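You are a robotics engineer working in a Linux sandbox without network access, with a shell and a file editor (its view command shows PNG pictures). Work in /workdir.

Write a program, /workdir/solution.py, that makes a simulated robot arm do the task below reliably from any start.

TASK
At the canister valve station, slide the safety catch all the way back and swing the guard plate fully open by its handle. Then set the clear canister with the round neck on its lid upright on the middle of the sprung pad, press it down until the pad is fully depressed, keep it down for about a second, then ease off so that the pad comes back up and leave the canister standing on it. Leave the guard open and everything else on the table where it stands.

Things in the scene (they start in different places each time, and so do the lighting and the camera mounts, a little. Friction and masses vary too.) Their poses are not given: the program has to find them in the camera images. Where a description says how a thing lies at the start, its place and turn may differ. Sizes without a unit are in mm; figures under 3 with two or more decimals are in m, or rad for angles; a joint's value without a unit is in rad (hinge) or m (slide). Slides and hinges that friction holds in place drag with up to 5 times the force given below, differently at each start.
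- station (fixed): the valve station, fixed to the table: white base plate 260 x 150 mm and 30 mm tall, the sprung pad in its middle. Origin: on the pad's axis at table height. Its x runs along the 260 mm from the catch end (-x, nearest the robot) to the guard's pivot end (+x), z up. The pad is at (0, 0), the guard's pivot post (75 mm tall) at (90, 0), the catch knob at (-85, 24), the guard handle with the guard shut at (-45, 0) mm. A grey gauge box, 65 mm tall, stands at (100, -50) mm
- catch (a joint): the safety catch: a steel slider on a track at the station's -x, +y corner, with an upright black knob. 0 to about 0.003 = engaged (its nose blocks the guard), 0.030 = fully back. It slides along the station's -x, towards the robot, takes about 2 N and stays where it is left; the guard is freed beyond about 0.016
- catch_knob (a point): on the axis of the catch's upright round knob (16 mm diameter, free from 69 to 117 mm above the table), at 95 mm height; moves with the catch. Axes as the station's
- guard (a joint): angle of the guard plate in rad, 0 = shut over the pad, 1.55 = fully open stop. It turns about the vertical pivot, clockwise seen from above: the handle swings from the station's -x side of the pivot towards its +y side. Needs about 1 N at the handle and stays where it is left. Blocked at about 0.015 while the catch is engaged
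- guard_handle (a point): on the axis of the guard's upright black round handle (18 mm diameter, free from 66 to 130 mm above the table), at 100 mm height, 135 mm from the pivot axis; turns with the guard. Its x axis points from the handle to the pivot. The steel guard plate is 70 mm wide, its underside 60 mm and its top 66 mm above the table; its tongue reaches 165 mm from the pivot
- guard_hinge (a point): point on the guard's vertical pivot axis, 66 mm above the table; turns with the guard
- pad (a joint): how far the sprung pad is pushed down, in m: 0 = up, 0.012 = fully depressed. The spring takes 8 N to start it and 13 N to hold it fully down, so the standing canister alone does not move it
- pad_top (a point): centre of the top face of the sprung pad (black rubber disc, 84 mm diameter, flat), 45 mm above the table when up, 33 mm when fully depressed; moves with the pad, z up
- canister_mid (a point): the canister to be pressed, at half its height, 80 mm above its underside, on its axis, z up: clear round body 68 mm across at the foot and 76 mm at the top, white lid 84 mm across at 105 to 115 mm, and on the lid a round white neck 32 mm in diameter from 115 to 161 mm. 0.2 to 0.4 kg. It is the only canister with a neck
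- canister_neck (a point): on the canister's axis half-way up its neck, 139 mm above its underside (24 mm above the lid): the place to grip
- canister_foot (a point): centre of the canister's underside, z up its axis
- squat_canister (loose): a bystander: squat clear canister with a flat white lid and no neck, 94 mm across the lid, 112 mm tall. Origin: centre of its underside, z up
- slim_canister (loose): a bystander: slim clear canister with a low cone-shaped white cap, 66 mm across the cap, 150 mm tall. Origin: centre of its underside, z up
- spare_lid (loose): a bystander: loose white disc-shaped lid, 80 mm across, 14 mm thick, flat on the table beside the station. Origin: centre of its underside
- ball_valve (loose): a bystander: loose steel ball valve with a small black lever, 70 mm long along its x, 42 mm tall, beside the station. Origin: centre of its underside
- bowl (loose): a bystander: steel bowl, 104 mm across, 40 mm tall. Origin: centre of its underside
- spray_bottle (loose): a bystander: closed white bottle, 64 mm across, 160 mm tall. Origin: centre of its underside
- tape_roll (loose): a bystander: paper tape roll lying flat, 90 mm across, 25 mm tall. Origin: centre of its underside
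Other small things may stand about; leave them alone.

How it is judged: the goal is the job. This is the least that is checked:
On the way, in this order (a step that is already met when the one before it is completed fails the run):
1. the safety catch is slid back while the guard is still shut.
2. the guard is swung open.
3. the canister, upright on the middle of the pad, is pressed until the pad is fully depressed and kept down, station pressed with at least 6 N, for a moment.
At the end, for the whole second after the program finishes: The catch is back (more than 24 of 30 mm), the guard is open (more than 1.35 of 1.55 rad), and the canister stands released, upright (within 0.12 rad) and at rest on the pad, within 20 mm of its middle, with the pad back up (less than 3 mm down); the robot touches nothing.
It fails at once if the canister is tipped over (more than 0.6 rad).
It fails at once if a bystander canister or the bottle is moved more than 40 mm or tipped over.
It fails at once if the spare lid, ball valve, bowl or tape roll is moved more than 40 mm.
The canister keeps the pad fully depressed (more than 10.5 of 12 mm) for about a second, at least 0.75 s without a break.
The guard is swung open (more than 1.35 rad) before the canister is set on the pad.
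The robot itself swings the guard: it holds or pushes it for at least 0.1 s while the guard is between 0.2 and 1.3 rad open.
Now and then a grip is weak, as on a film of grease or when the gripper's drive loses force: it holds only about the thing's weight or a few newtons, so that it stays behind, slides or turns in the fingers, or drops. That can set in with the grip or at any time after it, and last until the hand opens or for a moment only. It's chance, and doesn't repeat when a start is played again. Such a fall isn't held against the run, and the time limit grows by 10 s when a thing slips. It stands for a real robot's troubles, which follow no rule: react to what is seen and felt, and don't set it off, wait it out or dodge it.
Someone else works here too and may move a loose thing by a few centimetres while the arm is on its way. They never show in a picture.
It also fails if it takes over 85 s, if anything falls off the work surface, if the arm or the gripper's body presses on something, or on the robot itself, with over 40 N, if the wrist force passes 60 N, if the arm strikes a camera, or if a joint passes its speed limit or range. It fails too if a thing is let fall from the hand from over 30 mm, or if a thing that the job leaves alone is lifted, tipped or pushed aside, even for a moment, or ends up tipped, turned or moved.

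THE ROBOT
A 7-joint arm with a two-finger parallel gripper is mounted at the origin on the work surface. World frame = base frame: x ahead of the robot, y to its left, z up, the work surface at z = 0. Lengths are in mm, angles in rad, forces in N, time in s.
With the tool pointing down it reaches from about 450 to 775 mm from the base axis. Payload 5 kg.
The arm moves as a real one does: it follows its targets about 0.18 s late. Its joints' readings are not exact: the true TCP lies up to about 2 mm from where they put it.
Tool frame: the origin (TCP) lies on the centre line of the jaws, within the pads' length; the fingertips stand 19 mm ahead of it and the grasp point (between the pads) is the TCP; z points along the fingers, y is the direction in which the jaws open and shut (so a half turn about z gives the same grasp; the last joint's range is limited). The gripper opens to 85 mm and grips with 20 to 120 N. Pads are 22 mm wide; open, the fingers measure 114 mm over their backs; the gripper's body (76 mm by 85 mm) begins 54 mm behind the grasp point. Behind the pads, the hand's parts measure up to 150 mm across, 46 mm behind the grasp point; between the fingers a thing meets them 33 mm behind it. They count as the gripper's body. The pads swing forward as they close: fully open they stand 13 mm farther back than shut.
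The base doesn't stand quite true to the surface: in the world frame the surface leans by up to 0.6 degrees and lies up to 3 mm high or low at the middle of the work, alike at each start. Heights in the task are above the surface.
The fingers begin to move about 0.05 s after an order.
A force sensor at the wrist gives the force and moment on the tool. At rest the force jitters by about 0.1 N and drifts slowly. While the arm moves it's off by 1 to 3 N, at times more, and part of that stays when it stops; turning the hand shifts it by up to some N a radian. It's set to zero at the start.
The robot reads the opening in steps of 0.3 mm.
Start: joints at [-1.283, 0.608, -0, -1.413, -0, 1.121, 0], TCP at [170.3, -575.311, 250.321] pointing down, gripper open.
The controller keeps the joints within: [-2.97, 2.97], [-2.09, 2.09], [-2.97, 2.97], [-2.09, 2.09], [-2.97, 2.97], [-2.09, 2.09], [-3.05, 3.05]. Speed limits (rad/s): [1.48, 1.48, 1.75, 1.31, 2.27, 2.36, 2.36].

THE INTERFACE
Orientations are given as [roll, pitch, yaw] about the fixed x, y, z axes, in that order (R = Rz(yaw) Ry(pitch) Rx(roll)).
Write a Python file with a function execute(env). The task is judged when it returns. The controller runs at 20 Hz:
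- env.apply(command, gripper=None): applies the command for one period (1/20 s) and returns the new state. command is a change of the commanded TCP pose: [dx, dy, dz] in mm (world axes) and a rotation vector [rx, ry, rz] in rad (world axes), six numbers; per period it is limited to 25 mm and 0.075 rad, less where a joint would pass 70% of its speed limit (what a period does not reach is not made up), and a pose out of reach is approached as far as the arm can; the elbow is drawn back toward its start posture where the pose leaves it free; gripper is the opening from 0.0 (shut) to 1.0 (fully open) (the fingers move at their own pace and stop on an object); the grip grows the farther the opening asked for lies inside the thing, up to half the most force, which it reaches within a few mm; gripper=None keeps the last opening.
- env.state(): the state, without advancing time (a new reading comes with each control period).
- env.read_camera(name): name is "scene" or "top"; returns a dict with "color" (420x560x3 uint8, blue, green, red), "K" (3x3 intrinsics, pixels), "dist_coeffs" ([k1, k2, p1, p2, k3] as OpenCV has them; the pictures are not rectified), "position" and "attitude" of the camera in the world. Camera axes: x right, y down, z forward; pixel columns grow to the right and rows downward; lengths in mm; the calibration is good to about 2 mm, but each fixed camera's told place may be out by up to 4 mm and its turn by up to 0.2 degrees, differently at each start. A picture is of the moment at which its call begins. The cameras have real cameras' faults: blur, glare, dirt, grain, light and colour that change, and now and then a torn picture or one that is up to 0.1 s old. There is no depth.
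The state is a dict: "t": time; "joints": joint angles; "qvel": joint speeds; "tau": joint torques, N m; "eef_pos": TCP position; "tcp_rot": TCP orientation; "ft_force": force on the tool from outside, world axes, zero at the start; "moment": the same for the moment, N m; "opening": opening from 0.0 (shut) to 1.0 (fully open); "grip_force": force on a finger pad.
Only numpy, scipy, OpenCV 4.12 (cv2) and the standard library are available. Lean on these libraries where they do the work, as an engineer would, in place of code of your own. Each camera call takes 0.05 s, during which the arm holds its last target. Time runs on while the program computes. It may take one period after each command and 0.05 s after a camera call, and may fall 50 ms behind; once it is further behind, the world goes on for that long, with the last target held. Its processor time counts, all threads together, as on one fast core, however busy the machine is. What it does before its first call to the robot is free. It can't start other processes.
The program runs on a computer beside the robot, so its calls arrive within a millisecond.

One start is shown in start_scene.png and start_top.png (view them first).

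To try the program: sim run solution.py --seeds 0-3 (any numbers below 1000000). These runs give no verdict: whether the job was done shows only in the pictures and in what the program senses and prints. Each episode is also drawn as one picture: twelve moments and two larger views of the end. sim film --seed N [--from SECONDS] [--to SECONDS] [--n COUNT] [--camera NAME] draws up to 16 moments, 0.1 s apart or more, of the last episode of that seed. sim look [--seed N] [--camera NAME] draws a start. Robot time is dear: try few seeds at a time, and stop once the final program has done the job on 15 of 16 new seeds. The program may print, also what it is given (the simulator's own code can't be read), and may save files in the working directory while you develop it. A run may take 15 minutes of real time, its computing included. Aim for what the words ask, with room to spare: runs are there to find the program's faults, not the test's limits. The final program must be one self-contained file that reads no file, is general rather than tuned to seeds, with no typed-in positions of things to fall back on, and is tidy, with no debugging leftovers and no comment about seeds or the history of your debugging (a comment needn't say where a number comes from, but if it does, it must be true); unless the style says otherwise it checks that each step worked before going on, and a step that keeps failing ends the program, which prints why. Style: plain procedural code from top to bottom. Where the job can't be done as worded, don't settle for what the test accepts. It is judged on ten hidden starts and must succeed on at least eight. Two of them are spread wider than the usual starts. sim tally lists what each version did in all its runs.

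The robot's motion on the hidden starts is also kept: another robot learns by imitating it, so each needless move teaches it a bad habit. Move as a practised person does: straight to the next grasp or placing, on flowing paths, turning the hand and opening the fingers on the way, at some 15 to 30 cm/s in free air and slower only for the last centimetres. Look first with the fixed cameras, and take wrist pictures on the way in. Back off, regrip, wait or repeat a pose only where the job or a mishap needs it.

View /workdir/start_scene.png

View /workdir/start_top.png

```bash
cd /workdir; ls -la; sim --help; sim run --help; sim look --help; sim film --help; nproc; python3 -c "import cv2,scipy,numpy;print(cv2.__version__,scipy.__version__,numpy.__version__)"; pip list 2>/dev/null
```

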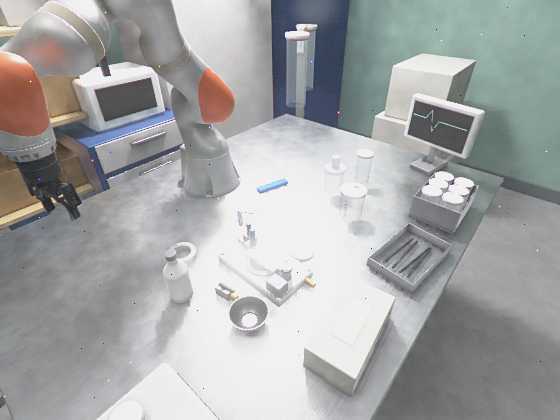

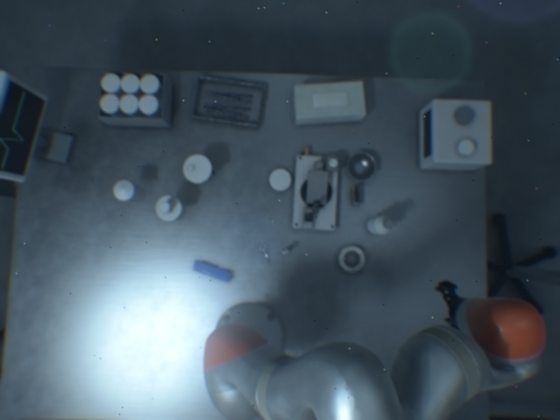

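```text
total 560
drwxr-xr-x  3 agent agent   4096 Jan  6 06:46 .
drwxr-xr-x 23 root  root    4096 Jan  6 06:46 ..
drwxr-xr-x  2 agent agent   4096 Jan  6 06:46 pics
-rw-r--r--  1 agent agent 329058 Jan  1  1970 start_scene.png
-rw-r--r--  1 agent agent 226261 Jan  1  1970 start_top.png
usage: sim [-h] {run,look,film,tally} ...

positional arguments:
  {run,look,film,tally}

options:
  -h, --help            show this help message and exit
usage: sim run [-h] [--seeds SEEDS] [--film] program

positional arguments:
  program

options:
  -h, --help     show this help message and exit
  --seeds SEEDS
  --film
usage: sim look [-h] [--seed SEED] [--camera CAMERA]

options:
  -h, --help       show this help message and exit
  --seed SEED
  --camera CAMERA
usage: sim film [-h] [--seed SEED] [--from START] [--to STOP] [--n N]
                [--camera CAMERA]

options:
  -h, --help       show this help message and exit
  --seed SEED
  --from START
  --to STOP
  --n N
  --camera CAMERA
4
4.12.0 1.16.1 2.3.5
```

```bash
cd /workdir; ls pics; time sim look --seed 1; sim look --seed 2 --camera top; ls pics; python3 -c "
import cv2
a=cv2.imread('start_scene.png');b=cv2.imread('start_top.png')
a=cv2.resize(a[130:340,150:430],None,fx=4,fy=4,interpolation=cv2.INTER_CUBIC)
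b=cv2.resize(b[100:310,100:400],None,fx=4,fy=4,interpolation=cv2.INTER_CUBIC)
cv2.imwrite('/tmp/a.png',a);cv2.imwrite('/tmp/b.png',b)"
```

View /tmp/a.png

View /tmp/b.png

```text
picture: /workdir/pics/look_1.png
picture: /workdir/pics/look_2.png
look_1.png
look_2.png

real	0m3.241s
user	0m0.023s
sys	0m0.005s
```

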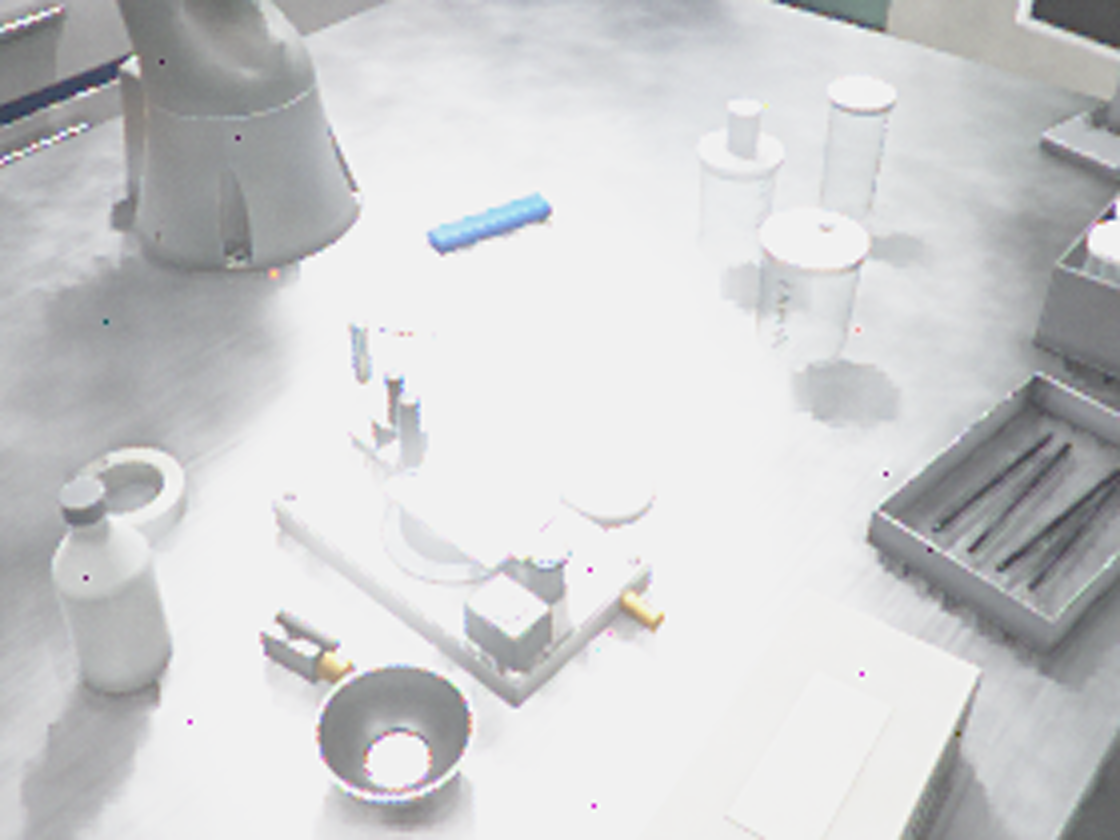

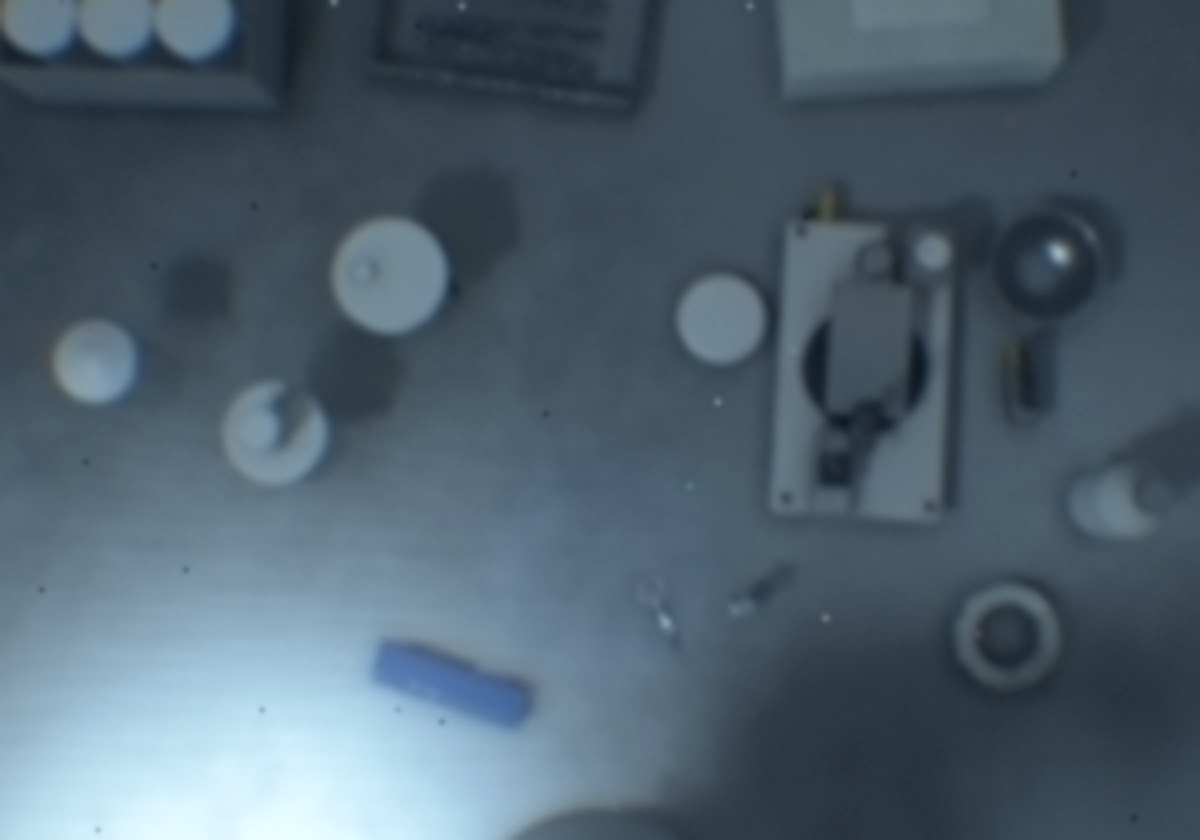

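```bash
cd /workdir; mkdir -p data; cat > cap.py <<'E'
import numpy as np, pickle, os, time
def execute(env):
    s=env.state()
    d={'state':s,'top':[],'scene':[]}
    for i in range(4):
        for n in ('top','scene'):
            d[n].append(env.read_camera(n))
    c=d['top'][0]; e=d['scene'][0]
    tag='%08d'%(int(time.time()*1000)%10**8)
    pickle.dump(d,open('/workdir/data/c_%s.pkl'%tag,'wb'))
    print('TAG',tag, env.state()['t'])
    for c in (c,e): print(np.round(c['K'],1).tolist(),np.round(c['dist_coeffs'],3),np.round(c['position'],1),np.round(c['attitude'],3))
    print(s)
E
time sim run cap.py --seeds 0-3; ls data pics
```

View /workdir/pics/look_1.png

```text
seed 0: ran (1.7 s)
  peaks (forces smoothed over 0.04 s; joint_speed as a share of its limit): {'wrist_N': 0.04, 'joint_speed': 0.0}
  printed:
    TAG 18026161 0.4
    [[373.3, 0.0, 279.5], [0.0, 373.3, 209.5], [0.0, 0.0, 1.0]] [-0.05  0.06  0.    0.    0.  ] [ 358.3  -83.5 1328.2] [-3.072 -0.005 -1.577]
    [[320.6, 0.0, 281.7], [0.0, 320.7, 203.8], [0.0, 0.0, 1.0]] [-0.033  0.037 -0.    -0.    -0.013] [ 965.2 -696.7  747.5] [-2.241 -0.     0.709]
    {'t': 0.0, 'joints': array([-1.28300357e+00,  6.07798140e-01,  7.10306876e-06, -1.41319830e+00,
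           -3.88619575e-09,  1.12058963e+00,  6.91142785e-06]), 'qvel': array([-3.05206929e-03, -1.37287727e-03, -2.21054038e-03,  2.44264915e-05,
            1.32939874e-03,  4.69228228e-03,  3.53437182e-04]), 'tau': array([ 5.93232693e-03, -5.82747935e+01, -4.88163365e-01,  2.38899600e+01,
           -6.46627484e-01,  5.70699669e-03,  1.56655724e-02]), 'eef_pos': array([ 170.3032749 , -575.31446961,  250.32282431]), 'tcp_rot': array([-3.14158860e+00, -6.58846107e-06, -1.28300465e+00]), 'ft_force': array([0., 0., 0.]), 'moment': array([-0.00141999, -0.0009185 , -0.0021359 ]), 'grip_force': 0.0, 'opening': 0.9985128805620607}
seed 1: ran (1.7 s)
  peaks (forces smoothed over 0.04 s; joint_speed as a share of its limit): {'wrist_N': 0.04, 'joint_speed': 0.0}
  printed:
    TAG 18025457 0.4
    [[373.3, 0.0, 279.5], [0.0, 373.3, 209.5], [0.0, 0.0, 1.0]] [-0.05  0.06  0.    0.    0.  ] [ 343.2  -73.6 1350.8] [-3.063e+00 -2.000e-03 -1.591e+00]
    [[320.6, 0.0, 281.7], [0.0, 320.7, 203.8], [0.0, 0.0, 1.0]] [-0.033  0.037 -0.    -0.    -0.013] [ 967.1 -718.8  711.1] [-2.2   -0.006  0.692]
    {'t': 0.0, 'joints': array([-1.28299909e+00,  6.07802241e-01,  8.62193015e-07, -1.41320275e+00,
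            1.26026466e-06,  1.12060147e+00, -1.93386489e-06]), 'qvel': array([-0.00263144, -0.00030463,  0.00327738,  0.00251285,  0.00169047,
            0.00250889,  0.00117753]), 'tau': array([ 8.21874259e-03, -5.82577804e+01, -4.79984545e-01,  2.39102122e+01,
           -6.31472427e-01,  1.22412205e-02,  1.53991929e-02]), 'eef_pos': array([ 170.30118889, -575.3090454 ,  250.31875942]), 'tcp_rot': array([-3.14159103e+00,  1.38039355e-05, -1.28299700e+00]), 'ft_force': array([0., 0., 0.]), 'moment': array([ 0.00210772, -0.00482237,  0.00142675]), 'grip_force': 0.0, 'opening': 0.9985128805620607}
seed 2: ran (1.7 s)
  peaks (forces smoothed over 0.04 s; joint_speed as a share of its limit): {'wrist_N': 0.04, 'joint_speed': 0.0}
  printed:
    TAG 18025240 0.4
    [[373.3, 0.0, 279.5], [0.0, 373.3, 209.5], [0.0, 0.0, 1.0]] [-0.05  0.06  0.    0.    0.  ] [ 352.9  -55.6 1353.8] [-3.068 -0.028 -1.556]
    [[320.6, 0.0, 281.7], [0.0, 320.7, 203.8], [0.0, 0.0, 1.0]] [-0.033  0.037 -0.    -0.    -0.013] [ 985.1 -692.2  735.3] [-2.24   0.022  0.714]
    {'t': 0.0, 'joints': array([-1.28299307e+00,  6.07802394e-01,  3.74037373e-06, -1.41319871e+00,
           -3.60849865e-06,  1.12060506e+00,  1.04849812e-06]), 'qvel': array([ 0.00161749,  0.00084304,  0.0018955 , -0.0020726 ,  0.00133538,
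            0.00104119,  0.00028837]), 'tau': array([ 5.62540402e-03, -5.82733965e+01, -5.05411974e-01,  2.38897744e+01,
           -6.41966563e-01,  6.86165184e-03, -2.73678937e-03]), 'eef_pos': array([ 170.30523801, -575.3086928 ,  250.32012146]), 'tcp_rot': array([ 3.14159154e+00,  1.35101816e-05, -1.28298948e+00]), 'ft_force': array([0., 0., 0.]), 'moment': array([ 0.00053082,  0.00276934, -0.00150828]), 'grip_force': 0.0, 'opening': 0.9985128805620607}
seed 3: ran (1.7 s)
  peaks (forces smoothed over 0.04 s; joint_speed as a share of its limit): {'wrist_N': 0.04, 'joint_speed': 0.0}
  printed:
    TAG 18026571 0.4
    [[373.3, 0.0, 279.5], [0.0, 373.3, 209.5], [0.0, 0.0, 1.0]] [-0.05  0.06  0.    0.    0.  ] [ 366.2  -72.6 1355.2] [-3.095  0.006 -1.547]
    [[320.6, 0.0, 281.7], [0.0, 320.7, 203.8], [0.0, 0.0, 1.0]] [-0.033  0.037 -0.    -0.    -0.013] [ 983.7 -708.   736.5] [-2.236  0.006  0.714]
    {'t': 0.0, 'joints': array([-1.28299741e+00,  6.07801589e-01, -7.29294513e-07, -1.41319922e+00,
            7.28322732e-06,  1.12059911e+00,  2.45961343e-06]), 'qvel': array([ 1.16015880e-04,  1.41074246e-03, -3.95960494e-04, -1.40287020e-03,
           -5.82052451e-05, -1.42469167e-03, -8.67437703e-05]), 'tau': array([ 2.28981391e-02, -5.82661313e+01, -4.96529620e-01,  2.38742372e+01,
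           -6.42408873e-01,  1.67364843e-02,  1.89499005e-02]), 'eef_pos': array([ 170.30343118, -575.31081814,  250.32042141]), 'tcp_rot': array([-3.14158651e+00,  7.26540215e-06, -1.28300364e+00]), 'ft_force': array([0., 0., 0.]), 'moment': array([-0.00140278, -0.00195012, -0.00298207]), 'grip_force': 0.0, 'opening': 0.9985128805620607}
4 run
data:
c_18025240.pkl
c_18025457.pkl
c_18026161.pkl
c_18026571.pkl

pics:
look_1.png
look_2.png

real	0m9.470s
user	0m0.028s
sys	0m0.004s
```

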